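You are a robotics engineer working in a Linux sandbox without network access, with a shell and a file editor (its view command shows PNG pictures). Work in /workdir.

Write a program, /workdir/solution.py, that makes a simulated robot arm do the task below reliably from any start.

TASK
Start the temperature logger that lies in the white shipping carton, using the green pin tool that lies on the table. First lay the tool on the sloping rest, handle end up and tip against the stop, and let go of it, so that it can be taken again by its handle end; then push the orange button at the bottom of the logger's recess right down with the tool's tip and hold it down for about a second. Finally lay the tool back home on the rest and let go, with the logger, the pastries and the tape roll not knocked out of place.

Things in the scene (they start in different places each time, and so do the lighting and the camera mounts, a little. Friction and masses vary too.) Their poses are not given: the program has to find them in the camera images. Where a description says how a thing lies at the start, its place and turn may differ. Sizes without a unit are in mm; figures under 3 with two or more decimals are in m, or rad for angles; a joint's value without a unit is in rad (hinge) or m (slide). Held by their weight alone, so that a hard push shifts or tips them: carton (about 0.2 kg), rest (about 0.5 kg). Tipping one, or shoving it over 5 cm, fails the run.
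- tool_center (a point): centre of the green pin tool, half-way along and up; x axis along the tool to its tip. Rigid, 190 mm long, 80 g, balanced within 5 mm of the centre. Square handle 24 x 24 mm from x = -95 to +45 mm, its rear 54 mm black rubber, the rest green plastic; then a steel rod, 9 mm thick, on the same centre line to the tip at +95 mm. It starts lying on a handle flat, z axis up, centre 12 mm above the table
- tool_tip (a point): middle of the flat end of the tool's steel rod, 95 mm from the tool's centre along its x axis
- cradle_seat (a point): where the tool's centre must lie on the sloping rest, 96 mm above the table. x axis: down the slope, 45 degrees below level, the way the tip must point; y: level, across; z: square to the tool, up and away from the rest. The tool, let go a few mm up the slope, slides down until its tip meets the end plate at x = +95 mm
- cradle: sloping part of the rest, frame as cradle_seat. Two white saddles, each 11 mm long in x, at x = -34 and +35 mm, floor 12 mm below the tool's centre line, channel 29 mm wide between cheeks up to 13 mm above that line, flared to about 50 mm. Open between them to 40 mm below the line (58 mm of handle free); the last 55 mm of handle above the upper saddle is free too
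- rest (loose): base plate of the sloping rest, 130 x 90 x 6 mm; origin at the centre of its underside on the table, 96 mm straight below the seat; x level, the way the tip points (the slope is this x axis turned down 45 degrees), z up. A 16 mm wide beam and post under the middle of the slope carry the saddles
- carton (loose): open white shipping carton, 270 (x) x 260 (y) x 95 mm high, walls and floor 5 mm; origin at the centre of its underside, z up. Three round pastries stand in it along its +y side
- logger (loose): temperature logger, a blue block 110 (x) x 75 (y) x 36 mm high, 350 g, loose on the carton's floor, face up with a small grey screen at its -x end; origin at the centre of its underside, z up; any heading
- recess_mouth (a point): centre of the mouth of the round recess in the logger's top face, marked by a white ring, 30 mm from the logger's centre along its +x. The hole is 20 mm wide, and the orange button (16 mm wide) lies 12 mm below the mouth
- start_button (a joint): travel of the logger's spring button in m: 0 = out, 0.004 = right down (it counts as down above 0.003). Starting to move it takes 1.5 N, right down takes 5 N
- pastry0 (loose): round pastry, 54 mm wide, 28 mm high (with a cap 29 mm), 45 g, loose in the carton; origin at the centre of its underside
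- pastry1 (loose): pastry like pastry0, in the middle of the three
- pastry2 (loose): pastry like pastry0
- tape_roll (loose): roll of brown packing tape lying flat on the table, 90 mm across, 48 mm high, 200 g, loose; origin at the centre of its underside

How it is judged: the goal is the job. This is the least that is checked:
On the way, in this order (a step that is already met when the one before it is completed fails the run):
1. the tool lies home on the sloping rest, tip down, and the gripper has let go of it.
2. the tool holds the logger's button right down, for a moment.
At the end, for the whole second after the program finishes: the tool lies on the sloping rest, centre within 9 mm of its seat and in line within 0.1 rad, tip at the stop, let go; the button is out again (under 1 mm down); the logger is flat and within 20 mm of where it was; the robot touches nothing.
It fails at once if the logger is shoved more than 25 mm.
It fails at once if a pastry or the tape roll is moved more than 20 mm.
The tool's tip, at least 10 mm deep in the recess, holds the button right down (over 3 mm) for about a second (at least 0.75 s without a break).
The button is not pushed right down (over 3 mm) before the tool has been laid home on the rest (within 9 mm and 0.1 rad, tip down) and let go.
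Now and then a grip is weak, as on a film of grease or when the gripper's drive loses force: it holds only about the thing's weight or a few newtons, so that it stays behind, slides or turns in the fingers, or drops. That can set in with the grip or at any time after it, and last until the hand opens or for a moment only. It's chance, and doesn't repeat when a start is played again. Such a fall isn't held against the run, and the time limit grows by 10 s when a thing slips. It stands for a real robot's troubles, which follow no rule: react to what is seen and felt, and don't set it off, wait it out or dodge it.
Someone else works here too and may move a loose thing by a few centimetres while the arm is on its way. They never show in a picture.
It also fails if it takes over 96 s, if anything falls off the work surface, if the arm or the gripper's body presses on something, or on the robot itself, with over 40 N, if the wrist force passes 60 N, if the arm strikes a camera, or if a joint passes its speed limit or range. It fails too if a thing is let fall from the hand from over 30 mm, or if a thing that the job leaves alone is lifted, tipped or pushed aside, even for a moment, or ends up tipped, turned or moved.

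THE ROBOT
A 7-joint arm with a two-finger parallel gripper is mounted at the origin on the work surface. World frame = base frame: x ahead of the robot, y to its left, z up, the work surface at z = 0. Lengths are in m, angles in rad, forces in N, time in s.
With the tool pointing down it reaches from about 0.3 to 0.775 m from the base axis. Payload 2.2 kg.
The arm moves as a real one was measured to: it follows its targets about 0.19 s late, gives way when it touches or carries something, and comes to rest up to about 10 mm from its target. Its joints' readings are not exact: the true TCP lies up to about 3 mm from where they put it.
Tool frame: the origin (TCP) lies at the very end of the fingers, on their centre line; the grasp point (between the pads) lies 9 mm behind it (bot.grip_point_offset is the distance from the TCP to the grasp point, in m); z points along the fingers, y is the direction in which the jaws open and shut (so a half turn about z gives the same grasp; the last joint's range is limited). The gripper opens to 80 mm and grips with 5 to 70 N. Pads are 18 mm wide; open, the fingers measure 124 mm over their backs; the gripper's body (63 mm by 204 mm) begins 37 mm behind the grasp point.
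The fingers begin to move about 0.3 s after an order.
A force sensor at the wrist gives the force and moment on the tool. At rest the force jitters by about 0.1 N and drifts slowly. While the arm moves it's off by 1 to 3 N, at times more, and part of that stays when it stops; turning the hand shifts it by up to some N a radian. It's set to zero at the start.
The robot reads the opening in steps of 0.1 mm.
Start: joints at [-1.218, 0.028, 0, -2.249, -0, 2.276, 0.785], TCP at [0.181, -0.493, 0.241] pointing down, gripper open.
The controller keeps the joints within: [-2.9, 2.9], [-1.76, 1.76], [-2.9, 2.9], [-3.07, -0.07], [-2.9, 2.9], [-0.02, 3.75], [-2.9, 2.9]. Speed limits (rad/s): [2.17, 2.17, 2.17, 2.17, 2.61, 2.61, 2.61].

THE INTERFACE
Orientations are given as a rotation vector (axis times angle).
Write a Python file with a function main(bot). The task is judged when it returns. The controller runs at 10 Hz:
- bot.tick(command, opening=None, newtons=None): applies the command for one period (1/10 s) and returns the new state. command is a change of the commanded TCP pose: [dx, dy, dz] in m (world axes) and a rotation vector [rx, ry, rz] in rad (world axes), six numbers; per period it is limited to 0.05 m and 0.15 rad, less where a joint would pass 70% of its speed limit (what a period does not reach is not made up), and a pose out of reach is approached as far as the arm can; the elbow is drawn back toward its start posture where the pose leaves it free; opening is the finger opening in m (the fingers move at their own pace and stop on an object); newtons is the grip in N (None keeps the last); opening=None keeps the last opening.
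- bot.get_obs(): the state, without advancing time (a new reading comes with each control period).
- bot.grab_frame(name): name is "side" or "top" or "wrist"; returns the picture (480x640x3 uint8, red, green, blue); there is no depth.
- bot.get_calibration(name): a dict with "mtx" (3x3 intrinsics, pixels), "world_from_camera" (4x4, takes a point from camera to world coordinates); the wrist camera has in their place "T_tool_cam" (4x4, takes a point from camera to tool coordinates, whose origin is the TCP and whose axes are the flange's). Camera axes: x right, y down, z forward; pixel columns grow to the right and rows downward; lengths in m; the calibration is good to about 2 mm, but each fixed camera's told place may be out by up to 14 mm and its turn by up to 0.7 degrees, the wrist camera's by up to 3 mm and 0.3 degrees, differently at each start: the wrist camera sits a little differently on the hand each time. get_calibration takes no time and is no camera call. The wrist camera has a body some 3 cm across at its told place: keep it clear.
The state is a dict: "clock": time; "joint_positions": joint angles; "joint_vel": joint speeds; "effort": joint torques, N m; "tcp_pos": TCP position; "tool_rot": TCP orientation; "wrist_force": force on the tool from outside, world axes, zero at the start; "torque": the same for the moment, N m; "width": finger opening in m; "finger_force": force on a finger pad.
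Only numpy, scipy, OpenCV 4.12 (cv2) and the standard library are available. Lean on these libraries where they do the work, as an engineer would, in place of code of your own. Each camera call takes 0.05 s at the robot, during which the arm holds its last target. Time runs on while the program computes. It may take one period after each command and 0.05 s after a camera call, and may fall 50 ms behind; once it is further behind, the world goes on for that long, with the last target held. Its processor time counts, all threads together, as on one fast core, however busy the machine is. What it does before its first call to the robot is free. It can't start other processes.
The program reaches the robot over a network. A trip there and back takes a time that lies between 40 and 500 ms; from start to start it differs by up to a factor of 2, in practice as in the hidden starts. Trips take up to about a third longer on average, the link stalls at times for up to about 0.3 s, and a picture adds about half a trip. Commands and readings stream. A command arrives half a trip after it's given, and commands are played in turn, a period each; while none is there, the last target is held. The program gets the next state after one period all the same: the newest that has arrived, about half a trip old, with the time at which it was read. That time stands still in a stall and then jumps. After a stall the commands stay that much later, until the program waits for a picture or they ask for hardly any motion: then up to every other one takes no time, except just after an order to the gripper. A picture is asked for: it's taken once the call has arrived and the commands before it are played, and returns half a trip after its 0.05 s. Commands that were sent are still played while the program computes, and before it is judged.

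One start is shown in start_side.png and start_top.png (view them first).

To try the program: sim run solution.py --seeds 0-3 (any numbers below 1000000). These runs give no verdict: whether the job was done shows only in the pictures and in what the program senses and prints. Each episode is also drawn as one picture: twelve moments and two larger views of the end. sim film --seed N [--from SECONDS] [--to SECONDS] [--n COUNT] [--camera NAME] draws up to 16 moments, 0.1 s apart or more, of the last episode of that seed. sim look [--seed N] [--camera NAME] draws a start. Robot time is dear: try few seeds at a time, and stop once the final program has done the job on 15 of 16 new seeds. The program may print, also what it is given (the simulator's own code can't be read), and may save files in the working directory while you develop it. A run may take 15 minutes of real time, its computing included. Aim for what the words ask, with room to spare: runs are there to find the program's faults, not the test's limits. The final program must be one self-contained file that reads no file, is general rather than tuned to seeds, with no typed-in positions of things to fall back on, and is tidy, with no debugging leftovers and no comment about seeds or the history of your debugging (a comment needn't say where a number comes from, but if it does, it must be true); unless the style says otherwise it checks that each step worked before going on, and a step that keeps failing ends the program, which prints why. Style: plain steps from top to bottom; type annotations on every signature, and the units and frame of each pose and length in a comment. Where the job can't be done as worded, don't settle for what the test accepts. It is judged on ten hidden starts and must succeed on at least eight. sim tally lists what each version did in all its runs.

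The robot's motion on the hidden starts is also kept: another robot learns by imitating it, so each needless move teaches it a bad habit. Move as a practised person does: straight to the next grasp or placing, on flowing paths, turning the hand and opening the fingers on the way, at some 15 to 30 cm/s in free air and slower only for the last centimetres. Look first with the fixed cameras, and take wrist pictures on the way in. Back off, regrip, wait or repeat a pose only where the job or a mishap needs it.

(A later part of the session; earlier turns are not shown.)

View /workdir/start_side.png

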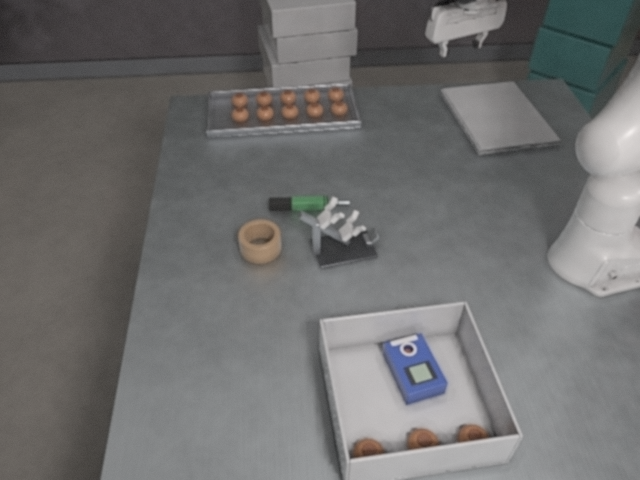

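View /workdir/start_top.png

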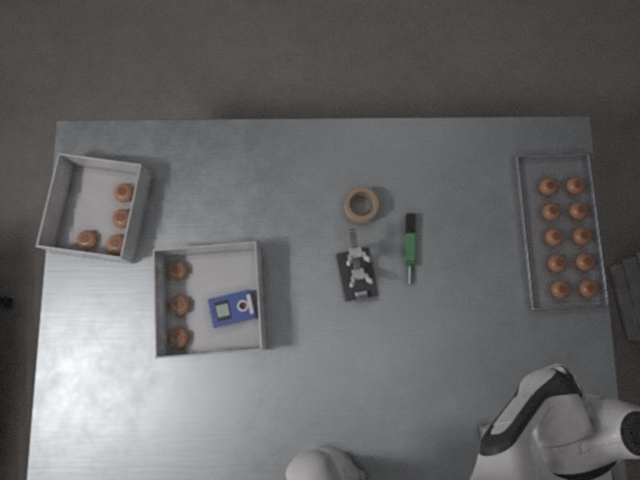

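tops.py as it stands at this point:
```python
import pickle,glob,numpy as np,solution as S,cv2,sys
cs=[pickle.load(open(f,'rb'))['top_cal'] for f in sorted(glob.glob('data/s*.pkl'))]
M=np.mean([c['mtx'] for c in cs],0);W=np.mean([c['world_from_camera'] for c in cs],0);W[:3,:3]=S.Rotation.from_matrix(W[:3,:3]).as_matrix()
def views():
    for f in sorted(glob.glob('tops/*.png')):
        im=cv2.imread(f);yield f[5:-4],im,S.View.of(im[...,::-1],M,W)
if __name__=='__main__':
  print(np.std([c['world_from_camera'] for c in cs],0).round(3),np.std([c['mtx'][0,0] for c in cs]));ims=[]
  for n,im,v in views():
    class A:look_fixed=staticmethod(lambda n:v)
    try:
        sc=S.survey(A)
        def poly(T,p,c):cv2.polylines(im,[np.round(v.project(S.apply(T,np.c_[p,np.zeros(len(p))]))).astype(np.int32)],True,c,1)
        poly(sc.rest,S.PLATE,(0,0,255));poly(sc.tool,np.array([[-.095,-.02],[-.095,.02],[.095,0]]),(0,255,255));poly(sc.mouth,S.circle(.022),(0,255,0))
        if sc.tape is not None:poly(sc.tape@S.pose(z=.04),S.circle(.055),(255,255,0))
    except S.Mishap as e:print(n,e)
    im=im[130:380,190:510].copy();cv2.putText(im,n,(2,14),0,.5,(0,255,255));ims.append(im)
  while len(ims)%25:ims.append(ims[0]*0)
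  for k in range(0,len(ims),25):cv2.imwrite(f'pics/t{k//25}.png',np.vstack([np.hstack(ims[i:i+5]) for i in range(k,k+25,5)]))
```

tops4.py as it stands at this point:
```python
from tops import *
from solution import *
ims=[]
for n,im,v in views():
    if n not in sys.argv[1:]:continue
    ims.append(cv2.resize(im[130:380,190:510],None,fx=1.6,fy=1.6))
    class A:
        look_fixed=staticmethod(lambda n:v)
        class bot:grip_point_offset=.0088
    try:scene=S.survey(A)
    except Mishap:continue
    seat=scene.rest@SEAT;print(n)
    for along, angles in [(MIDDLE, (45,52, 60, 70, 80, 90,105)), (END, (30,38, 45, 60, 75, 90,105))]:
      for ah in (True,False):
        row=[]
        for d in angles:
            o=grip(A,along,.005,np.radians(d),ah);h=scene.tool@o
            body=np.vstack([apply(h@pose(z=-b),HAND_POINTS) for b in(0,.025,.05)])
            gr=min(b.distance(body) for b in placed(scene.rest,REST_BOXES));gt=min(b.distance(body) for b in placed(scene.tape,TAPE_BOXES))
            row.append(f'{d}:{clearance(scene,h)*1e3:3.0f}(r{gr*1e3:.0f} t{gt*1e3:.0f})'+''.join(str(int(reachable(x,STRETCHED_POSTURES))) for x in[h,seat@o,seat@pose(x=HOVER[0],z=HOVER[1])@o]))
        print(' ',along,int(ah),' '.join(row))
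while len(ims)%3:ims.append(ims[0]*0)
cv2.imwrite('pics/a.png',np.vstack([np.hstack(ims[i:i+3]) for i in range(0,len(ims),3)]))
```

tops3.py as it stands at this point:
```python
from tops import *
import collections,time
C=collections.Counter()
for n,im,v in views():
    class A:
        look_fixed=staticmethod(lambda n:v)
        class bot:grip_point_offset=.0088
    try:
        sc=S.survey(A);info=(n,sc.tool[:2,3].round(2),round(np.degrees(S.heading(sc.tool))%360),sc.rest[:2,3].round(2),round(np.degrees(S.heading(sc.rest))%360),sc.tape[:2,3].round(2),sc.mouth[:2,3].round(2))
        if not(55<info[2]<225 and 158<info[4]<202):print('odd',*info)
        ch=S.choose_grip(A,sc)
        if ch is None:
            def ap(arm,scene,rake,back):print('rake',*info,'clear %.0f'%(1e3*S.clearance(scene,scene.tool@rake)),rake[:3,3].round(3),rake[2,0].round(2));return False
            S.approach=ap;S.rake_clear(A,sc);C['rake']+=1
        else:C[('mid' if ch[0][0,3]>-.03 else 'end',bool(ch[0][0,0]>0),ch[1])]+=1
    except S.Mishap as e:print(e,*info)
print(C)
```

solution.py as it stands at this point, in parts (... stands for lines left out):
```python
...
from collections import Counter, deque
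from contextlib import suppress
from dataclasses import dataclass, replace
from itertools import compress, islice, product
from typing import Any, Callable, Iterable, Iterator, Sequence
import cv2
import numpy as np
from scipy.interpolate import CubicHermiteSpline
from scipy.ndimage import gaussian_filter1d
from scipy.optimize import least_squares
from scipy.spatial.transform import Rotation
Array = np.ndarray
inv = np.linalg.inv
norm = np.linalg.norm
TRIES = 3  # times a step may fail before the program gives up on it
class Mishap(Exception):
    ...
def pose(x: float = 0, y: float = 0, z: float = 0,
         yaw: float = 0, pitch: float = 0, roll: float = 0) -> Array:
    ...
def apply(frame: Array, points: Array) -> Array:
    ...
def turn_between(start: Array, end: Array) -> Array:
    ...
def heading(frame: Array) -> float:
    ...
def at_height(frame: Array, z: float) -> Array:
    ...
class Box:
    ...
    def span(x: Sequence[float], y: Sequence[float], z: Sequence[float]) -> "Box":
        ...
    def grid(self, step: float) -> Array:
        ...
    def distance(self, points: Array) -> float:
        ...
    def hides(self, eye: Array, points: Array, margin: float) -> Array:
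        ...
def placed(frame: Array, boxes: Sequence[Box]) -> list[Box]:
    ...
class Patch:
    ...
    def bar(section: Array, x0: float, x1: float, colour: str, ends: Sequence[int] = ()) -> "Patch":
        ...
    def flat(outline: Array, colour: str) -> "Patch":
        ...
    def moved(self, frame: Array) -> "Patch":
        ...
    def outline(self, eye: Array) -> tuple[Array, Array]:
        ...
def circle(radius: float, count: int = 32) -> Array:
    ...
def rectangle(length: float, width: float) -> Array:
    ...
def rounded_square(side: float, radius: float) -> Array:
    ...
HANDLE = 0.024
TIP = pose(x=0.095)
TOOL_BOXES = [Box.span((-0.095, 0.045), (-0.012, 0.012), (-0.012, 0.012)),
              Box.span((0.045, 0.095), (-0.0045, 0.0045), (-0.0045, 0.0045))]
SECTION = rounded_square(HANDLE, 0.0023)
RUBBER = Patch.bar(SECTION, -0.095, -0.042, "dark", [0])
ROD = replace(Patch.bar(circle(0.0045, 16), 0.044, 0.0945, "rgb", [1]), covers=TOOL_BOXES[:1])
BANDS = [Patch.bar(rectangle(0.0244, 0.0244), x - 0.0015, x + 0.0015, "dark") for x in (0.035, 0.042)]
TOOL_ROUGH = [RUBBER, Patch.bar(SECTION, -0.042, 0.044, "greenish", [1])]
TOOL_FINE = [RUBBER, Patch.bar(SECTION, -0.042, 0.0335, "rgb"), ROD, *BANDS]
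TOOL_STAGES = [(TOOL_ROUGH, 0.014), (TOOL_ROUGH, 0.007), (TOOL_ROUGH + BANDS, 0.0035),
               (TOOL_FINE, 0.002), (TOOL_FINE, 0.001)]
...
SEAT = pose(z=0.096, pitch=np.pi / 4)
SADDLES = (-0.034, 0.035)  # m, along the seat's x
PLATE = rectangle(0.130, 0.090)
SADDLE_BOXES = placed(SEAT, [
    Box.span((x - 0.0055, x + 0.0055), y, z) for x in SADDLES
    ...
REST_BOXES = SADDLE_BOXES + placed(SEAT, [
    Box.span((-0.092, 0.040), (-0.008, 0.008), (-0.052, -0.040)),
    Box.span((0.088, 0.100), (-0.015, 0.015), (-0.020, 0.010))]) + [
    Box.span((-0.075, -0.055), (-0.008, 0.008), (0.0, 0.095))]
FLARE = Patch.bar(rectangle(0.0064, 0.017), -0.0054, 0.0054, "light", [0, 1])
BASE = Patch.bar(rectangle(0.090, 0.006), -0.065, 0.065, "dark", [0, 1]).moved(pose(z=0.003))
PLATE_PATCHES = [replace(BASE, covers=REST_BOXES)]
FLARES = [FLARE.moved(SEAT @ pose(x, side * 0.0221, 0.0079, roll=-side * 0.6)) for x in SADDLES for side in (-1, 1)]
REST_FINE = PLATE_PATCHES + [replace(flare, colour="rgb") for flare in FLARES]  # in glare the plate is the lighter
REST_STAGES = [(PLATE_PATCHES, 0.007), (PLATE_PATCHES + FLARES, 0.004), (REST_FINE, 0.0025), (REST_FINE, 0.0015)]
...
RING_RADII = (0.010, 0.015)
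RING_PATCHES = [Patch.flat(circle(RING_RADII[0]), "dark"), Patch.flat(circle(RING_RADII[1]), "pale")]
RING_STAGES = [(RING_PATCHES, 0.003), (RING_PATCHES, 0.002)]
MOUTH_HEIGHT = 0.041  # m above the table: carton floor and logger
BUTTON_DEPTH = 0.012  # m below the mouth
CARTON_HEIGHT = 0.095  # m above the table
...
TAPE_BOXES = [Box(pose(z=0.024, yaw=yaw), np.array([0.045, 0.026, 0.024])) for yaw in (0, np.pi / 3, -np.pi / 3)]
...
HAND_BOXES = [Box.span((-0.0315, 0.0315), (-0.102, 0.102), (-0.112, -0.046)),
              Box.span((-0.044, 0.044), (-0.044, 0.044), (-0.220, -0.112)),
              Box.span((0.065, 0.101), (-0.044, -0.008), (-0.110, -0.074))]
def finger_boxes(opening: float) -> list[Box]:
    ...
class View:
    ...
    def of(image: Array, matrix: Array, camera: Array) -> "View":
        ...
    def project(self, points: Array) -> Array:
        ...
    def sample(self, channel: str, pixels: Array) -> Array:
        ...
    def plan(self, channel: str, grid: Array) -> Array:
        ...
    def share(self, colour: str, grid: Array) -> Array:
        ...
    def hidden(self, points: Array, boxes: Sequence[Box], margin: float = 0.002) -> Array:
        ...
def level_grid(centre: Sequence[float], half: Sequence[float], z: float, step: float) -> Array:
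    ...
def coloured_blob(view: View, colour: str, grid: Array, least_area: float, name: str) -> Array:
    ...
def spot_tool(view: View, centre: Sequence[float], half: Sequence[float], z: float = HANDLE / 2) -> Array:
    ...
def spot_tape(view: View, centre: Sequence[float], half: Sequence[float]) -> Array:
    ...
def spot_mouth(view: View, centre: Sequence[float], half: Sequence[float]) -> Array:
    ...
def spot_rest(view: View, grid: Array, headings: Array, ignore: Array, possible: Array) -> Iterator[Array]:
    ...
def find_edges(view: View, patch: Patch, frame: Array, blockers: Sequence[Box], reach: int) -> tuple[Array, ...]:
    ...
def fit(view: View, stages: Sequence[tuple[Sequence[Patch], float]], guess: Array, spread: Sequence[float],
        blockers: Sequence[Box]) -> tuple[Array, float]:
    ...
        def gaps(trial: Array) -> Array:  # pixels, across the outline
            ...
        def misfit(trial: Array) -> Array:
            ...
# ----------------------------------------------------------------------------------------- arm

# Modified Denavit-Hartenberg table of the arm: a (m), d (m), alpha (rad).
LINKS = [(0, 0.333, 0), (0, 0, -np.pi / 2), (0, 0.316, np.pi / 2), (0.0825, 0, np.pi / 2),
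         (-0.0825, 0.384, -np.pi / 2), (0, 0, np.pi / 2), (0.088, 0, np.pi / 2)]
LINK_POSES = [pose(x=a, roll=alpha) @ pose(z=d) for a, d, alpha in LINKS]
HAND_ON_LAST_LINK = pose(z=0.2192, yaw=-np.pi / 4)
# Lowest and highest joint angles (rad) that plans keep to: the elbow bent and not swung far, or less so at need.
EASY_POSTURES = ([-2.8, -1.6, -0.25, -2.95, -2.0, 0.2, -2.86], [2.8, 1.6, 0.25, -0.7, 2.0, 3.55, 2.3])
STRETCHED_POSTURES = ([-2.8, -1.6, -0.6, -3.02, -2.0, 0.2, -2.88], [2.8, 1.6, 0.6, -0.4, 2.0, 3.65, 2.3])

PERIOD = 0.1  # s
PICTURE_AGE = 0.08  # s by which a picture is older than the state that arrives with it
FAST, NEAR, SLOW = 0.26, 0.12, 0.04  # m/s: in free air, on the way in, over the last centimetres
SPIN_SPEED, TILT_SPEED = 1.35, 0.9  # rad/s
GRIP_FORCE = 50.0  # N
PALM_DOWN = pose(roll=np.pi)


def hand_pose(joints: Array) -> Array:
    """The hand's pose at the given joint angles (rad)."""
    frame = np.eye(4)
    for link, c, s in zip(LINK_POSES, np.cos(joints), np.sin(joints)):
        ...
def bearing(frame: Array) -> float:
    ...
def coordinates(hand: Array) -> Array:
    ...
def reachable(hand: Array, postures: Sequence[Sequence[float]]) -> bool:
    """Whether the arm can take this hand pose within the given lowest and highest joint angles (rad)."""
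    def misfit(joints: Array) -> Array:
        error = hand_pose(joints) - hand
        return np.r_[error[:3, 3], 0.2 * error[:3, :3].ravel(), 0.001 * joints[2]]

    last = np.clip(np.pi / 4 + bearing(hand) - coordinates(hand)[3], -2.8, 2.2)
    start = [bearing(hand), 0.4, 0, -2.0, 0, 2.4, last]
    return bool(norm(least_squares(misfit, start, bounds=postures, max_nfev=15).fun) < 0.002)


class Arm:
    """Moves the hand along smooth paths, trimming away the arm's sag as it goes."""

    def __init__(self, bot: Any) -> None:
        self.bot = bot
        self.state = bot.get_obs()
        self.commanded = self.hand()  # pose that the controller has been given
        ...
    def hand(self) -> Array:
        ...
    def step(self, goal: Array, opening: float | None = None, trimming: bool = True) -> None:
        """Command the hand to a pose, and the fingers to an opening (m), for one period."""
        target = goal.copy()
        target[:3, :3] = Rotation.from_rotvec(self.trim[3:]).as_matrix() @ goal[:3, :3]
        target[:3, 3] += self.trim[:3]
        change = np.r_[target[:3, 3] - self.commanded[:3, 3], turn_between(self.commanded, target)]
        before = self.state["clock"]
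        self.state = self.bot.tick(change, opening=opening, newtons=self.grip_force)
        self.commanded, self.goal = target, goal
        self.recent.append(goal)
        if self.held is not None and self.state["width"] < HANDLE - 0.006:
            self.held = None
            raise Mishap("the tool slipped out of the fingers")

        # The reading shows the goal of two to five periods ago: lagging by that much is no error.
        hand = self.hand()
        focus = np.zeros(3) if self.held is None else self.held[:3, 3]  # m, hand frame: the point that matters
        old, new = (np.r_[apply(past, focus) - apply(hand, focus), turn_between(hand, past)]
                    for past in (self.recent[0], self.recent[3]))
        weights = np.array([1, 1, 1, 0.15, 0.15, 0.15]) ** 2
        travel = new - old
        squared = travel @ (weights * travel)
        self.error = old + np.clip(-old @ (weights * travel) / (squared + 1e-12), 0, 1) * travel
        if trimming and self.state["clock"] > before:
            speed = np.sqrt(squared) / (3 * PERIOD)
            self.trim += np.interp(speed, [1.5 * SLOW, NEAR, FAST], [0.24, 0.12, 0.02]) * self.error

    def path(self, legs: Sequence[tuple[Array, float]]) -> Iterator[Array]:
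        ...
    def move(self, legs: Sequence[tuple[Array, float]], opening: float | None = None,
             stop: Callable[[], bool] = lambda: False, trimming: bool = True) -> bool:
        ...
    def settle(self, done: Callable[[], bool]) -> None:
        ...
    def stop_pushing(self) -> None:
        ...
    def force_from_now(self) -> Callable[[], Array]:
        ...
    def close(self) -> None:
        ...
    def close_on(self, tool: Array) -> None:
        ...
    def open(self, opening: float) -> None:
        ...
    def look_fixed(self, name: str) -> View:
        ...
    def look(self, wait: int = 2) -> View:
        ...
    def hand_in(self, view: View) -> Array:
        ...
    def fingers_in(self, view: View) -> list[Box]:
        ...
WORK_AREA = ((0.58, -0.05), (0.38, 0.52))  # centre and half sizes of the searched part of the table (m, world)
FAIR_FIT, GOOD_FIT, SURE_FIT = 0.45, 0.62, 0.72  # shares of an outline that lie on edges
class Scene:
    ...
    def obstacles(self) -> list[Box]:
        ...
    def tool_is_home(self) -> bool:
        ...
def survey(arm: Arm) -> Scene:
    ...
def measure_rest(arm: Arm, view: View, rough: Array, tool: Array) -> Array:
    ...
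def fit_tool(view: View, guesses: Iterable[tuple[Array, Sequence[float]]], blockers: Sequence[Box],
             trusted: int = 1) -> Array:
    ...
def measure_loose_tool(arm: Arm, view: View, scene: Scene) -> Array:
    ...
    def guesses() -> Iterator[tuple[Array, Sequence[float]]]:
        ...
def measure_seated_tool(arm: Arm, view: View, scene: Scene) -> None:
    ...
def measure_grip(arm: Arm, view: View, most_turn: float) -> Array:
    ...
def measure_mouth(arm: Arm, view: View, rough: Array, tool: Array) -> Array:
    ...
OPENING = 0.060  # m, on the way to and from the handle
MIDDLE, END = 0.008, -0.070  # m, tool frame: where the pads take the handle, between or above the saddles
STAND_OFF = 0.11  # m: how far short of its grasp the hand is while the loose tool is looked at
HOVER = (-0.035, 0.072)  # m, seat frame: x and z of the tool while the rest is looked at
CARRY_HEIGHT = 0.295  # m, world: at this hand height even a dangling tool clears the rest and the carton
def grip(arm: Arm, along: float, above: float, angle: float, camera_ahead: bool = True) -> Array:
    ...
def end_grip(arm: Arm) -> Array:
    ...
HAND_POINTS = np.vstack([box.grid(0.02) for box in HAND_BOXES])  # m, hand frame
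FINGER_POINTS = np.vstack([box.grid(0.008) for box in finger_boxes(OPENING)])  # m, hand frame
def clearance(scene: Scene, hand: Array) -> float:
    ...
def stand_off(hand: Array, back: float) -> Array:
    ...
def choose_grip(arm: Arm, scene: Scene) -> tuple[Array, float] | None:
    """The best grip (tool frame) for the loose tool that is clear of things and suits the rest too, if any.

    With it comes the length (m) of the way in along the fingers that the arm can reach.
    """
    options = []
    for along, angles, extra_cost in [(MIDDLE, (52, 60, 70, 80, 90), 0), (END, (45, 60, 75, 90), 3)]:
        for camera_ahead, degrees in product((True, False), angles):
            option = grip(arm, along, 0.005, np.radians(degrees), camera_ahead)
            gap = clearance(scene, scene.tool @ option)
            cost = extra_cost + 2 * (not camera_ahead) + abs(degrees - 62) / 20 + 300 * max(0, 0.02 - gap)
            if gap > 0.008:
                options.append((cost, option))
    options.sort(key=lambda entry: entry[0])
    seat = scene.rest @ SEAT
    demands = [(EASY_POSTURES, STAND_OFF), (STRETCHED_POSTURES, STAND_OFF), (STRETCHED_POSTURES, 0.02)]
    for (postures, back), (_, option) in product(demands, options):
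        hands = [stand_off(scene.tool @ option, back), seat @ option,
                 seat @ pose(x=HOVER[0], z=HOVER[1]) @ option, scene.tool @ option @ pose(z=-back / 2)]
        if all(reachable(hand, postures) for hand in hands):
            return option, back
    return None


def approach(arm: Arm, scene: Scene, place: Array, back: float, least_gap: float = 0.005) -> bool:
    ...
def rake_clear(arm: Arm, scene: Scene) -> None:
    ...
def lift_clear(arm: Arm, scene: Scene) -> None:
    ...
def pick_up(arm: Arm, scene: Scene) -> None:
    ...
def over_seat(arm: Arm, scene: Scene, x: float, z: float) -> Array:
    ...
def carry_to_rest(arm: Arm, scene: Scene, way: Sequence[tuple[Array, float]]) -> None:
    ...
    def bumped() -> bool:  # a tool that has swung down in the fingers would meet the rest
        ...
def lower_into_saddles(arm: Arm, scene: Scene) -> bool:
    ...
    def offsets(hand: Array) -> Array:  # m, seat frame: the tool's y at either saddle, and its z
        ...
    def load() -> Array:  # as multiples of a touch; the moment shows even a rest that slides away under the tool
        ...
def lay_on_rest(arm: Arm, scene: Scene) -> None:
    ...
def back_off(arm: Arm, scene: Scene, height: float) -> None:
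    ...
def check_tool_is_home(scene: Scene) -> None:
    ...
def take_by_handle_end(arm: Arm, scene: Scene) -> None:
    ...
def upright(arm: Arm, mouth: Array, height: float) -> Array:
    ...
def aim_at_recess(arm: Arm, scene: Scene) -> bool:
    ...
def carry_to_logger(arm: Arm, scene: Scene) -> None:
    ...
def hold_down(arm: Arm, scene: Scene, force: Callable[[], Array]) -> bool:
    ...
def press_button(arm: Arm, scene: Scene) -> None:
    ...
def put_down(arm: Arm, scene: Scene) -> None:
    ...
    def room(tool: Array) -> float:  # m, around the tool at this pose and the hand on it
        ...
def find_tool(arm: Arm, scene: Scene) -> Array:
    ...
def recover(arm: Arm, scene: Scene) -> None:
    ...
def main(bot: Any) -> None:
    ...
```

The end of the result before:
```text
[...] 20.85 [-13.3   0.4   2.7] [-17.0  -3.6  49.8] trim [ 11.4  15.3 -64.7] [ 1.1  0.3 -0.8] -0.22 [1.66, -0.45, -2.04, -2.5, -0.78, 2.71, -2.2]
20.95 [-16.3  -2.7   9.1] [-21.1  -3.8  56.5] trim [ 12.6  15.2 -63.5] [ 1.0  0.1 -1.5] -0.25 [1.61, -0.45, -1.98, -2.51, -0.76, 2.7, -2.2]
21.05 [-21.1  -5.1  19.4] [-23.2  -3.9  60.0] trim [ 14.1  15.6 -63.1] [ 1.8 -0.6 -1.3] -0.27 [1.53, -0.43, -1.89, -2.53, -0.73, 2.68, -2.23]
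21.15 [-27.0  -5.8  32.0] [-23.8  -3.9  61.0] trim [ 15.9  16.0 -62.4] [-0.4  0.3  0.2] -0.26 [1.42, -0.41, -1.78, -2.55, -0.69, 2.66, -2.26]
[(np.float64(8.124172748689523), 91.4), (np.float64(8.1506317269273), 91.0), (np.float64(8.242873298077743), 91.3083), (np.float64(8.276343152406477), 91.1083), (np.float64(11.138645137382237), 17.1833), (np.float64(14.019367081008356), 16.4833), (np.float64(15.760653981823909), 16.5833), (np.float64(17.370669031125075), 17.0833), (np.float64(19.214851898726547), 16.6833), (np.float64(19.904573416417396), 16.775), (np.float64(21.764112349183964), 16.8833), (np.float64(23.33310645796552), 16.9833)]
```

```bash
cd /workdir && cat > tops4.py <<'E'
from tops import *
import collections,pickle,os
from scipy.optimize import least_squares
class A:
    class bot:grip_point_offset=.0088
if not os.path.exists('scenes.pkl'):
    R=[]
    for n,im,v in views():
        A.look_fixed=staticmethod(lambda n:v);s=S.survey(A);R.append((n,(s.tool,s.rest,s.mouth,s.tape,s.tool)))
    pickle.dump(R,open('scenes.pkl','wb'))
def ik(h):
    def m(q):
        e=S.hand_pose(np.insert(q,2,0))-h;return np.r_[e[:3,3],.2*e[:3,:3].ravel()]
    return np.insert(least_squares(m,[S.bearing(h),.3,-2.2,0,2.5,np.pi/4+S.bearing(h)-S.coordinates(h)[3]]).x,2,0)
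C=collections.Counter();E=[]
for n,t in pickle.load(open('scenes.pkl','rb')):
    sc=S.Scene(*t);seat=sc.rest@S.SEAT;hov=seat@S.pose(S.HOVER[0],0,S.HOVER[1]);ch=S.choose_grip(A,sc)
    e=[ik(x@S.end_grip(A))[[1,6]] for x in(hov,seat)];E.append(np.ravel(e))
    if e[0][1]<-2.78 or e[1][1]<-2.78:print('   end',n,np.round(e,2).ravel())
    if ch is None:C['rake']+=1;continue
    g=ch[0];q=[ik(x@g)[[1,6]] for x in(hov,seat)];C[('mid' if g[0,3]>-.03 else 'end',bool((g[:3,0]+g[:3,2])[0]>0 and g[1,1]<0),ch[1])]+=1
    if min(q[0][1],q[1][1])<-2.78 and q[0][0]<.25:print('first',n,np.round(q,2).ravel(),sc.rest[:2,3].round(2),round(np.degrees(S.heading(sc.rest))%360))
print(C);print(np.percentile(E,[0,5,50,100],axis=0).round(2))
E
python tops4.py | grep -v ' fit '
```

```text
   end 200 [ 0.57 -2.8   0.74 -2.78]
first 204 [-0.22 -2.81  0.1  -2.88] [ 0.42 -0.06] 190
first 207 [-0.09 -2.91  0.19 -2.96] [ 0.43 -0.18] 180
first 208 [ 0.25 -2.96  0.47 -3.02] [ 0.61 -0.11] 190
first 209 [ 0.12 -2.78  0.35 -2.79] [ 0.54 -0.13] 185
first 211 [ 0.24 -2.48  0.49 -2.8 ] [ 0.61 -0.12] 170
first 214 [ 0.08 -2.88  0.3  -2.93] [ 0.51 -0.19] 180
first 220 [ 0.22 -2.83  0.45 -2.89] [ 0.6  -0.11] 185
first 228 [ 0.19 -3.02  0.46 -3.49] [ 0.59 -0.04] 185
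first 232 [ 0.21 -4.15  0.55 -1.83] [ 0.58 -0.11] 190
first 239 [-0.09 -2.69  0.22 -2.99] [ 0.48 -0.03] 185
first 247 [ 0.18 -2.83  0.42 -2.91] [ 0.59 -0.05] 190
first 249 [-0.16 -3.57  0.23 -2.25] [ 0.43 -0.06] 185
first 251 [ 0.   -2.97  0.31 -2.25] [ 0.48 -0.16] 165
first 252 [ 0.19 -2.97  0.46 -3.47] [ 0.59 -0.03] 185
first 256 [-0.08 -3.05  0.25 -2.31] [ 0.46 -0.07] 175
   end 266 [ 0.27 -2.84  0.44 -2.8 ]
   end 273 [ 0.03 -2.8   0.22 -2.76]
first 274 [ 0.24 -2.79  0.46 -2.84] [ 0.61 -0.04] 190
   end 281 [-0.   -2.79  0.2  -2.74]
first 282 [-0.12 -3.36  0.23 -2.29] [0.45 0.02] 190
first 289 [ 0.17 -2.8   0.41 -2.88] [ 0.58 -0.04] 190
first 291 [-0.05 -2.77  0.22 -2.8 ] [ 0.47 -0.1 ] 185
first 292 [ 0.18 -2.86  0.41 -3.21] [ 0.58 -0.08] 180
first 294 [-0.04 -2.88  0.25 -3.14] [ 0.47 -0.17] 175
first 296 [ 0.17 -2.86  0.4  -2.87] [ 0.55 -0.17] 185
first 300 [-0.15 -2.48  0.18 -2.79] [ 0.44 -0.1 ] 170
first 301 [-0.09 -2.81  0.19 -2.85] [ 0.46 -0.07] 190
   end 304 [ 0.19 -2.82  0.37 -2.78]
first 307 [ 0.17 -2.87  0.41 -2.95] [ 0.57 -0.11] 185
   end 308 [ 0.28 -2.9   0.45 -2.86]
first 319 [-0.19 -2.7   0.17 -3.2 ] [ 0.42 -0.14] 170
first 320 [ 0.17 -4.21  0.53 -1.91] [ 0.55 -0.17] 185
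first 324 [-0.09 -2.82  0.22 -3.16] [ 0.44 -0.18] 170
first 326 [ 0.21 -2.77  0.44 -2.83] [ 0.57 -0.19] 175
   end 328 [ 0.34 -2.78  0.51 -2.75]
first 330 [ 0.23 -4.33  0.52 -2.02] [ 0.56 -0.19] 175
   end 331 [ 0.22 -2.8   0.4  -2.76]
first 332 [-0.12 -2.76  0.2  -3.14] [ 0.46 -0.05] 185
first 335 [ 0.22 -2.55  0.47 -3.04] [ 0.59 -0.13] 170
first 342 [-0.1  -2.73  0.22 -3.07] [ 0.47 -0.04] 185
first 345 [-0.05 -2.89  0.22 -2.92] [ 0.47 -0.1 ] 190
Counter({('mid', True, 0.11): 85, ('mid', False, 0.11): 41, 'rake': 9, ('end', True, 0.11): 6, ('end', False, 0.11): 5, ('mid', True, 0.02): 1, ('end', True, 0.02): 1, ('mid', False, 0.02): 1})
[[-0.03 -2.9   0.18 -2.86]
 [ 0.02 -2.78  0.22 -2.75]
 [ 0.35 -2.52  0.53 -2.5 ]
 [ 1.06 -2.12  1.26 -2.15]]
```

```bash
cd /workdir && python - <<'E'
s=open('solution.py').read()
old=s[s.index("# Lowest and highest joint angles"):s.index("\nPERIOD = ")]
new='''# Lowest and highest joint angles (rad) that plans keep to: the elbow bent and not swung far, or less so at need.
# The elbow makes up for a last joint at its stop, but would whip round to do so with the upper arm upright.
EASY_POSTURES = ([-2.8, 0.12, -0.25, -2.95, -2.0, 0.2, -2.86], [2.8, 1.6, 0.25, -0.7, 2.0, 3.55, 2.3])
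STRETCHED_POSTURES = ([-2.8, 0.2, -0.6, -3.02, -2.0, 0.2, -2.88], [2.8, 1.6, 0.6, -0.4, 2.0, 3.65, 2.3])
UPRIGHT_POSTURES = ([-2.8, -1.6, -0.02, -3.0, -2.0, 0.2, -2.72], [2.8, 0.45, 0.02, -0.7, 2.0, 3.65, 2.3])
'''
s=s.replace(old,new)
old=s[s.index('    """Whether the arm can take this hand pose'):s.index("\n\nclass Arm")]
new='''    """Whether the arm can take this hand pose in the given postures (rad), or else in an upright one."""
    def misfit(joints: Array) -> Array:
        error = hand_pose(joints) - hand
        return np.r_[error[:3, 3], 0.2 * error[:3, :3].ravel(), 0.001 * joints[2]]

    last = np.clip(np.pi / 4 + bearing(hand) - coordinates(hand)[3], -2.7, 2.2)
    start = [bearing(hand), 0.4, 0, -2.0, 0, 2.4, last]
    return any(norm(least_squares(misfit, start, bounds=bounds, max_nfev=15).fun) < 0.002
               for bounds in (postures, UPRIGHT_POSTURES))
'''
s=s.replace(old,new)
old=s[s.index("        hands = [stand_off(scene.tool @ option, back), seat"):s.index("        if all(reachable(hand, postures)")]
new='''        hands = [seat @ pose(x=share * HOVER[0], z=share * HOVER[1]) @ option for share in (0.5, 1, 0)]
        hands += [stand_off(scene.tool @ option, back), scene.tool @ option @ pose(z=-back / 2)]
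'''
s=s.replace(old,new)
old="            self.trim += np.interp(speed, [1.5 * SLOW, NEAR, FAST], [0.24, 0.12, 0.02]) * self.error\n"
new='''            gain = np.interp(speed, [1.5 * SLOW, NEAR, FAST], [0.24, 0.12, 0.02])
            self.trim += gain * np.clip(self.error, -TRIM_ERROR, TRIM_ERROR)
'''
assert old in s;s=s.replace(old,new)
s=s.replace("GRIP_FORCE = 50.0  # N\n","TRIM_ERROR = np.repeat([0.012, 0.08], 3)  # m and rad: larger errors do not speed the trim up, or it would overshoot\nGRIP_FORCE = 50.0  # N\n")
open('solution.py','w').write(s)
E
awk 'length>120' solution.py
sed -i 's/ch=S.choose_grip(A,sc)$/t0=time.process_time();ch=S.choose_grip(A,sc);TT.append(time.process_time()-t0)/; s/^C=collections.Counter();E=\[\]/import time;TT=[];C=collections.Counter();E=[]/; s/^print(C);/print(C,np.percentile(TT,[50,90,100]));/; s/if ch is None:C/if ch is None:print("none",n);C/' tops4.py; python tops4.py | grep -v -e ' fit ' -e '   end'; python tops3.py | grep -v ' fit ' | tail -14
```

```text
first 208 [ 0.25 -2.96  0.47 -3.02] [ 0.61 -0.11] 190
first 209 [ 0.12 -2.78  0.35 -2.79] [ 0.54 -0.13] 185
first 211 [ 0.24 -2.48  0.49 -2.8 ] [ 0.61 -0.12] 170
first 218 [ 0.1  -4.28  0.49 -1.98] [ 0.54 -0.09] 195
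first 220 [ 0.22 -2.83  0.45 -2.89] [ 0.6  -0.11] 185
first 228 [ 0.19 -3.02  0.46 -3.49] [ 0.59 -0.04] 185
first 232 [ 0.21 -4.15  0.55 -1.83] [ 0.58 -0.11] 190
first 247 [ 0.18 -2.83  0.42 -2.91] [ 0.59 -0.05] 190
first 248 [-0.02 -4.38  0.26 -4.75] [ 0.46 -0.18] 190
first 252 [ 0.19 -2.97  0.46 -3.47] [ 0.59 -0.03] 185
none 253
none 263
none 264
first 274 [ 0.24 -2.79  0.46 -2.84] [ 0.61 -0.04] 190
first 275 [ 0.2  -4.16  0.52 -1.99] [ 0.57 -0.12] 185
none 286
first 289 [ 0.17 -2.8   0.41 -2.88] [ 0.58 -0.04] 190
first 292 [ 0.18 -2.86  0.41 -3.21] [ 0.58 -0.08] 180
first 296 [ 0.17 -2.86  0.4  -2.87] [ 0.55 -0.17] 185
first 300 [-0.15 -2.48  0.18 -2.79] [ 0.44 -0.1 ] 170
none 303
first 307 [ 0.17 -2.87  0.41 -2.95] [ 0.57 -0.11] 185
none 315
first 320 [ 0.17 -4.21  0.53 -1.91] [ 0.55 -0.17] 185
first 326 [ 0.21 -2.77  0.44 -2.83] [ 0.57 -0.19] 175
none 327
first 330 [ 0.23 -4.12  0.53 -2.04] [ 0.56 -0.19] 175
first 335 [ 0.22 -2.55  0.47 -3.04] [ 0.59 -0.13] 170
none 346
none 347
Counter({('mid', True, 0.11): 82, ('mid', False, 0.11): 47, 'rake': 9, ('end', True, 0.11): 4, ('end', False, 0.11): 4, ('mid', False, 0.02): 1, ('end', True, 0.02): 1, ('mid', True, 0.02): 1}) [0.1766003  0.32171748 1.57353527]
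[[-0.03 -2.9   0.18 -2.86]
 [ 0.02 -2.78  0.22 -2.75]
 [ 0.35 -2.52  0.53 -2.5 ]
 [ 1.06 -2.12  1.26 -2.15]]
rake 253 [ 0.57 -0.27] 199 [ 0.58 -0.13] 185 [ 0.74 -0.1 ] [0.55 0.21] clear 25 [-0.01  -0.038 -0.001] -0.5
rake 263 [ 0.61 -0.27] 210 [ 0.6  -0.13] 195 [ 0.77 -0.11] [0.42 0.12] clear 25 [-0.01  -0.038 -0.001] -0.5
rake 264 [ 0.61 -0.25] 150 [ 0.61 -0.12] 175 [ 0.74 -0.19] [0.5  0.29] clear 25 [-0.01  -0.038 -0.001] -0.5
rake 286 [ 0.61 -0.28] 165 [ 0.45 -0.1 ] 180 [ 0.7  -0.18] [0.63 0.05] clear 25 [-0.01  -0.038 -0.001] -0.5
rake 303 [ 0.52 -0.22] 178 [ 0.5  -0.13] 180 [ 0.77 -0.09] [0.58 0.09] clear 9 [-0.01  -0.038 -0.001] -0.5
rake 315 [ 0.65 -0.28] 216 [ 0.57 -0.15] 180 [ 0.72 -0.13] [0.64 0.13] clear 13 [-0.01  -0.036 -0.002] -0.26
rake 327 [ 0.44 -0.22] 112 [ 0.59 -0.23] 175 [ 0.76 -0.08] [0.66 0.16] clear 12 [-0.01  -0.038 -0.001] 0.5
rake 346 [ 0.55 -0.23] 193 [ 0.5  -0.09] 175 [ 0.78 -0.09] [0.49 0.23] clear 25 [-0.01  -0.038 -0.001] -0.5
rake 347 [ 0.59 -0.31] 188 [ 0.61 -0.2 ] 185 [ 0.77 -0.13] [0.5  0.08] clear 25 [-0.01  -0.038 -0.001] -0.5
Counter({('mid', True, 0.11): 82, ('mid', False, 0.11): 47, 'rake': 9, ('end', True, 0.11): 4, ('end', False, 0.11): 4, ('mid', False, 0.02): 1, ('end', True, 0.02): 1, ('mid', True, 0.02): 1})
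```

```bash
cd /workdir && sed -i 's/-2.95, -2.0, 0.2, -2.86\], \[2.8, 1.6, 0.25, -0.7, 2.0,/-2.95, -0.9, 0.2, -2.86], [2.8, 1.6, 0.25, -0.7, 0.9,/; s/-0.02, -3.0, -2.0, 0.2, -2.72\], \[2.8, 0.45, 0.02, -0.7, 2.0,/-0.02, -3.0, -0.9, 0.2, -2.72], [2.8, 0.45, 0.02, -0.7, 0.9,/' solution.py; grep -n '_POSTURES =' solution.py; sed -i "s/print('first',n,/print('first',n,round(np.degrees(np.arccos(g[0,2]))),/" tops4.py; python tops4.py | grep -v -e ' fit ' -e '   end'
```

```text
435:EASY_POSTURES = ([-2.8, 0.12, -0.25, -2.95, -0.9, 0.2, -2.86], [2.8, 1.6, 0.25, -0.7, 0.9, 3.55, 2.3])
436:STRETCHED_POSTURES = ([-2.8, 0.2, -0.6, -3.02, -2.0, 0.2, -2.88], [2.8, 1.6, 0.6, -0.4, 2.0, 3.65, 2.3])
437:UPRIGHT_POSTURES = ([-2.8, -1.6, -0.02, -3.0, -0.9, 0.2, -2.72], [2.8, 0.45, 0.02, -0.7, 0.9, 3.65, 2.3])
first 208 60 [ 0.25 -2.96  0.47 -3.02] [ 0.61 -0.11] 190
first 209 52 [ 0.12 -2.78  0.35 -2.79] [ 0.54 -0.13] 185
first 211 70 [ 0.24 -2.48  0.49 -2.8 ] [ 0.61 -0.12] 170
first 220 60 [ 0.22 -2.83  0.45 -2.89] [ 0.6  -0.11] 185
first 228 70 [ 0.19 -3.02  0.46 -3.49] [ 0.59 -0.04] 185
first 247 60 [ 0.18 -2.83  0.42 -2.91] [ 0.59 -0.05] 190
first 252 70 [ 0.19 -2.97  0.46 -3.47] [ 0.59 -0.03] 185
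none 253
none 263
none 264
first 274 60 [ 0.24 -2.79  0.46 -2.84] [ 0.61 -0.04] 190
none 282
first 285 80 [ 0.06 -4.33  0.32 -4.66] [ 0.49 -0.19] 190
none 286
first 289 60 [ 0.17 -2.8   0.41 -2.88] [ 0.58 -0.04] 190
first 292 75 [ 0.18 -2.86  0.41 -3.21] [ 0.58 -0.08] 180
first 296 52 [ 0.17 -2.86  0.4  -2.87] [ 0.55 -0.17] 185
first 300 60 [-0.15 -2.48  0.18 -2.79] [ 0.44 -0.1 ] 170
none 303
first 304 80 [ 0.02 -4.36  0.28 -4.69] [ 0.44 -0.25] 185
first 307 60 [ 0.17 -2.87  0.41 -2.95] [ 0.57 -0.11] 185
none 315
first 326 60 [ 0.21 -2.77  0.44 -2.83] [ 0.57 -0.19] 175
none 327
first 328 90 [ 0.13 -4.65  0.62 -2.11] [ 0.52 -0.2 ] 190
first 330 70 [ 0.2  -3.23  0.45 -3.62] [ 0.56 -0.19] 175
first 331 90 [ 0.01 -4.4   0.24 -4.7 ] [ 0.46 -0.24] 185
first 335 70 [ 0.22 -2.55  0.47 -3.04] [ 0.59 -0.13] 170
none 337
none 346
none 347
Counter({('mid', True, 0.11): 83, ('mid', False, 0.11): 40, 'rake': 11, ('end', True, 0.11): 6, ('mid', False, 0.02): 3, ('end', False, 0.11): 3, ('mid', True, 0.02): 1, ('end', True, 0.02): 1, ('end', False, 0.02): 1}) [0.17017016 0.56184268 1.57780811]
[[-0.03 -2.9   0.18 -2.86]
 [ 0.02 -2.78  0.22 -2.75]
 [ 0.35 -2.52  0.53 -2.5 ]
 [ 1.06 -2.12  1.26 -2.15]]
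```

```bash
cd /workdir && python - <<'E'
import re
s=open('solution.py').read()
s=re.sub(r"UPRIGHT_POSTURES = .*\n","",s)
s=s.replace("# The elbow makes up for a last joint at its stop, but would whip round to do so with the upper arm upright.\n","")
old=s[s.index('    """Whether the arm can take this hand pose'):s.index("\n\nclass Arm")]
new='''    """Whether the arm can take this hand pose within the given lowest and highest joint angles (rad).

    The upper arm may also stand upright, but only if the last joint has room: the elbow makes up
    for that joint's stop, and would then have to whip round.
    """
    def misfit(joints: Array) -> Array:
        error = hand_pose(joints) - hand
        return np.r_[error[:3, 3], 0.2 * error[:3, :3].ravel(), 0.001 * joints[2]]

    standing = np.array(postures)
    standing[:, 2] = -0.02, 0.02
    standing[0, [1, 6]] = -1.6, -2.72
    last = np.clip(np.pi / 4 + bearing(hand) - coordinates(hand)[3], -2.7, 2.2)
    start = [bearing(hand), 0.4, 0, -2.0, 0, 2.4, last]
    return any(norm(least_squares(misfit, start, bounds=bounds, max_nfev=15).fun) < 0.002
               for bounds in (postures, standing))
'''
s=s.replace(old,new)
open('solution.py','w').write(s)
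E
python tops4.py | grep -v -e ' fit ' -e '   end' | grep -v -E '^first [0-9]+ (52|60)'; echo '# f' >> dev.py; sim run dev.py --seeds 424,425,304,282 > o.txt;  grep -v -e 'fit ' -e held  o.txt | grep -E 'seed|peaks|open err|offset|caught|mishap|done|room|close' | cut -c1-175
```

```text
first 211 70 [ 0.24 -2.48  0.49 -2.8 ] [ 0.61 -0.12] 170
first 228 70 [ 0.19 -3.02  0.46 -3.49] [ 0.59 -0.04] 185
first 252 70 [ 0.19 -2.97  0.46 -3.47] [ 0.59 -0.03] 185
none 253
none 263
none 264
none 286
first 292 75 [ 0.18 -2.86  0.41 -3.21] [ 0.58 -0.08] 180
none 303
first 304 80 [ 0.02 -4.36  0.28 -4.69] [ 0.44 -0.25] 185
none 315
first 320 80 [ 0.17 -4.21  0.53 -1.91] [ 0.55 -0.17] 185
none 327
first 328 90 [ 0.13 -4.65  0.62 -2.11] [ 0.52 -0.2 ] 190
first 330 70 [ 0.2  -3.23  0.45 -3.62] [ 0.56 -0.19] 175
first 331 90 [ 0.01 -4.4   0.24 -4.7 ] [ 0.46 -0.24] 185
first 335 70 [ 0.22 -2.55  0.47 -3.04] [ 0.59 -0.13] 170
none 346
none 347
Counter({('mid', True, 0.11): 82, ('mid', False, 0.11): 45, 'rake': 9, ('end', True, 0.11): 6, ('end', False, 0.11): 4, ('mid', False, 0.02): 1, ('end', True, 0.02): 1, ('mid', True, 0.02): 1}) [0.16634828 0.59126332 1.36195627]
[[-0.03 -2.9   0.18 -2.86]
 [ 0.02 -2.78  0.22 -2.75]
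 [ 0.35 -2.52  0.53 -2.5 ]
 [ 1.06 -2.12  1.26 -2.15]]
seed 424: ran (35.25 s, 1.31 s of it while the program computed)
  peaks (forces smoothed over 0.04 s; joint_speed as a share of its limit): {'wrist_N': 8.97, 'joint_speed': 0.51}
      5.3 close_on err [ 0.8  0.4 -0.6] [-0.   0.2  0.1] F [-0.3  0.  -0.4] w 0.023738000000000002 ff 49.8 q [-0.75  0.87 -0.01 -1.54 -0.14  1.9   0.58]
       seat offset [-7.1 -0.1  3. ]
      11.7 open err [ 0.2  1.3 -1. ] [-0.1  0.1  0.1] F [-0.1  0.1 -0. ] w 0.032175 ff 0.0 q [-0.22  0.13  0.1  -2.72  0.95  3.06 -0.39]
      17.9 close_on err [-0.5  0.6 -1.9] [ 0.   0.4 -0.4] F [-0.3  0.   0.9] w 0.023595 ff 49.4 q [-0.13  0.19 -0.07 -2.31 -0.1   2.25 -2.6 ]
       seat offset [-8.6  0.5  3.8]
      32.6 open err [-0.6  0.3 -1.5] [ 0.1  0.  -0. ] F [-0.2 -0.4  0.2] w 0.037609000000000004 ff 0.0 q [-0.15  0.18 -0.04 -2.29 -0.11  2.23 -2.57]
    done at 33.8 s: the logger is started and the tool lies home on the rest
seed 425: ran (34.8 s, 0.99 s of it while the program computed)
  peaks (forces smoothed over 0.04 s; joint_speed as a share of its limit): {'wrist_N': 8.27, 'joint_speed': 0.65}
      5.7 close_on err [-0.1 -0.4  1.2] [0.2 0.  0. ] F [-0.4 -0.4  1.1] w 0.023738000000000002 ff 49.9 q [-0.93  0.63  0.26 -2.11  0.52  2.45  1.52]
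       seat offset [-6.9 -0.1  2.9]
      12.0 open err [ 0.   1.  -1.8] [-0.1  0.   0.3] F [ 0.3 -0.   0.1] w 0.033033 ff 0.0 q [-0.38  0.22  0.19 -2.59  0.53  3.02 -0.12]
      18.0 close_on err [-0.8  1.1 -2.1] [0.4 0.5 0. ] F [-0.9  0.5  1.3] w 0.023452 ff 49.8 q [-0.19  0.3   0.03 -2.14 -0.16  2.2  -2.6 ]
       seat offset [-8.7 -0.5  3.7]
      32.2 open err [-0.7 -0.  -3.5] [-0.1  0.1  0.2] F [-0.4  0.   0.5] w 0.032747 ff 0.0 q [-0.11  0.3  -0.06 -2.11 -0.11  2.17 -2.63]
    done at 33.3 s: the logger is started and the tool lies home on the rest
seed 304: ran (37.98 s, 1.57 s of it while the program computed)
  peaks (forces smoothed over 0.04 s; joint_speed as a share of its limit): {'wrist_N': 8.25, 'joint_speed': 0.7}
      6.9 close_on err [-1.   0.7  3.5] [0.  0.1 0. ] F [0.1 0.6 0.7] w 0.023738000000000002 ff 49.6 q [-0.71  0.9   0.12 -1.53 -0.02  2.27 -1.86]
       seat offset [-13.    6.7  22.8]
    the tool caught on the rest
       seat offset [-9.1 -1.   1.2]
      15.5 open err [-1.6  0.7 -0.1] [ 0.4 -0.1  0.3] F [-0.4  0.3  0.1] w 0.032175 ff 0.0 q [-1.51  0.54  0.77 -2.61 -0.48  3.4  -2.81]
      19.7 close_on err [-2.8  0.4  3.8] [-1.5 -0.9  0.1] F [ 0.4  0.  -0.3] w 0.023452 ff 49.8 q [-0.72  0.41  0.3  -2.01 -0.28  2.13 -2.65]
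       seat offset [-10.3  -0.7   2.9]
      35.3 open err [ 0.2 -0.7  0.1] [-0.3  0.3  0.3] F [-0.2 -0.1 -0.3] w 0.032747 ff 0.0 q [-0.31  0.39 -0.13 -2.   -0.08  2.14 -2.78]
    done at 36.5 s: the logger is started and the tool lies home on the rest
seed 282: ran (74.48 s, 5.47 s of it while the program computed)
  peaks (forces smoothed over 0.04 s; joint_speed as a share of its limit): {'wrist_N': 10.53, 'joint_speed': 0.7}; upsets: ['pin_tool was moved 18 mm at 3.0 s']
      7.0 close_on err [ 0.1  4.7 -1.7] [0.6 0.1 0.4] F [-0.8 -0.7  3.2] w 0.023881 ff 49.4 q [-0.63  1.15  0.04 -1.02 -0.04  1.83  0.82]
       seat offset [-7.2  1.6 -0.4]
      14.3 open err [-1.4 -1.3  5.8] [-0.1  0.2 -0.2] F [0.8 0.  0.3] w 0.034606000000000005 ff 0.0 q [ 2.33 -0.39 -2.21 -2.75  0.65  3.51 -0.02]
      20.6 close_on err [-1.6 -0.1  1.1] [-0.8  0.4 -0.8] F [-0.2 -0.1  0.9] w 0.023452 ff 49.6 q [ 2.07 -0.63 -1.97 -2.17 -0.69  2.04 -2.01]
       seat offset [-11.5  -1.3   2.6]
      35.7 open err [-0.9 -1.2  1.6] [-0.5  0.1  0.3] F [0.6 0.8 0. ] w 0.038467 ff 0.1 q [ 2.   -0.55 -1.94 -2.24 -0.62  2.08 -2.04]
    mishap at 37.0 s: the tool cannot be made out
      37.4 open err [-2.5  2.5  4.1] [ 1.2 -0.7  0.3] F [ 0.5  0.5 -0.2] w 0.06006 ff 0.0 q [ 1.69 -0.41 -1.64 -2.37 -0.5   2.04 -2.1 ]
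    there is no room for a proper grip: moving the tool clear
      45.2 close_on err [-3.7 -1.1  5.6] [-0.3 -0.3  0.2] F [-0.5  0.4  1.6] w 0.023595 ff 49.8 q [-0.38  0.25  0.27 -2.49 -2.2   3.02 -0.38]
      52.6 open err [ 40.  -35.4   6.6] [-0.2  0.8 -1.1] F [ 0.5 -0.1  0.1] w 0.034749 ff 0.0 q [-0.59  1.42 -0.02 -0.5   0.02  1.5  -2.37]
      60.9 close_on err [0.7 4.1 1.3] [ 0.2 -0.   0.1] F [ 0.4 -2.   1.8] w 0.023881 ff 49.3 q [-0.55  0.99 -0.08 -1.32  0.08  1.97  0.78]
       seat offset [-6.6  1.   2.1]
      68.8 open err [-0.8  0.9 -1.7] [ 0.4 -0.  -0.1] F [ 0.7 -0.2 -0.6] w 0.038753 ff 0.0 q [ 0.58  0.26 -0.36 -2.48  1.93  3.08 -0.99]
    done at 73.0 s: the logger is started and the tool lies home on the rest
seed 282 drawn, picture: /workdir/pics/film_91_282.png
seed 304 drawn, picture: /workdir/pics/film_91_304.png
seed 424 drawn, picture: /workdir/pics/film_91_424.png
seed 425 drawn, picture: /workdir/pics/film_91_425.png
```

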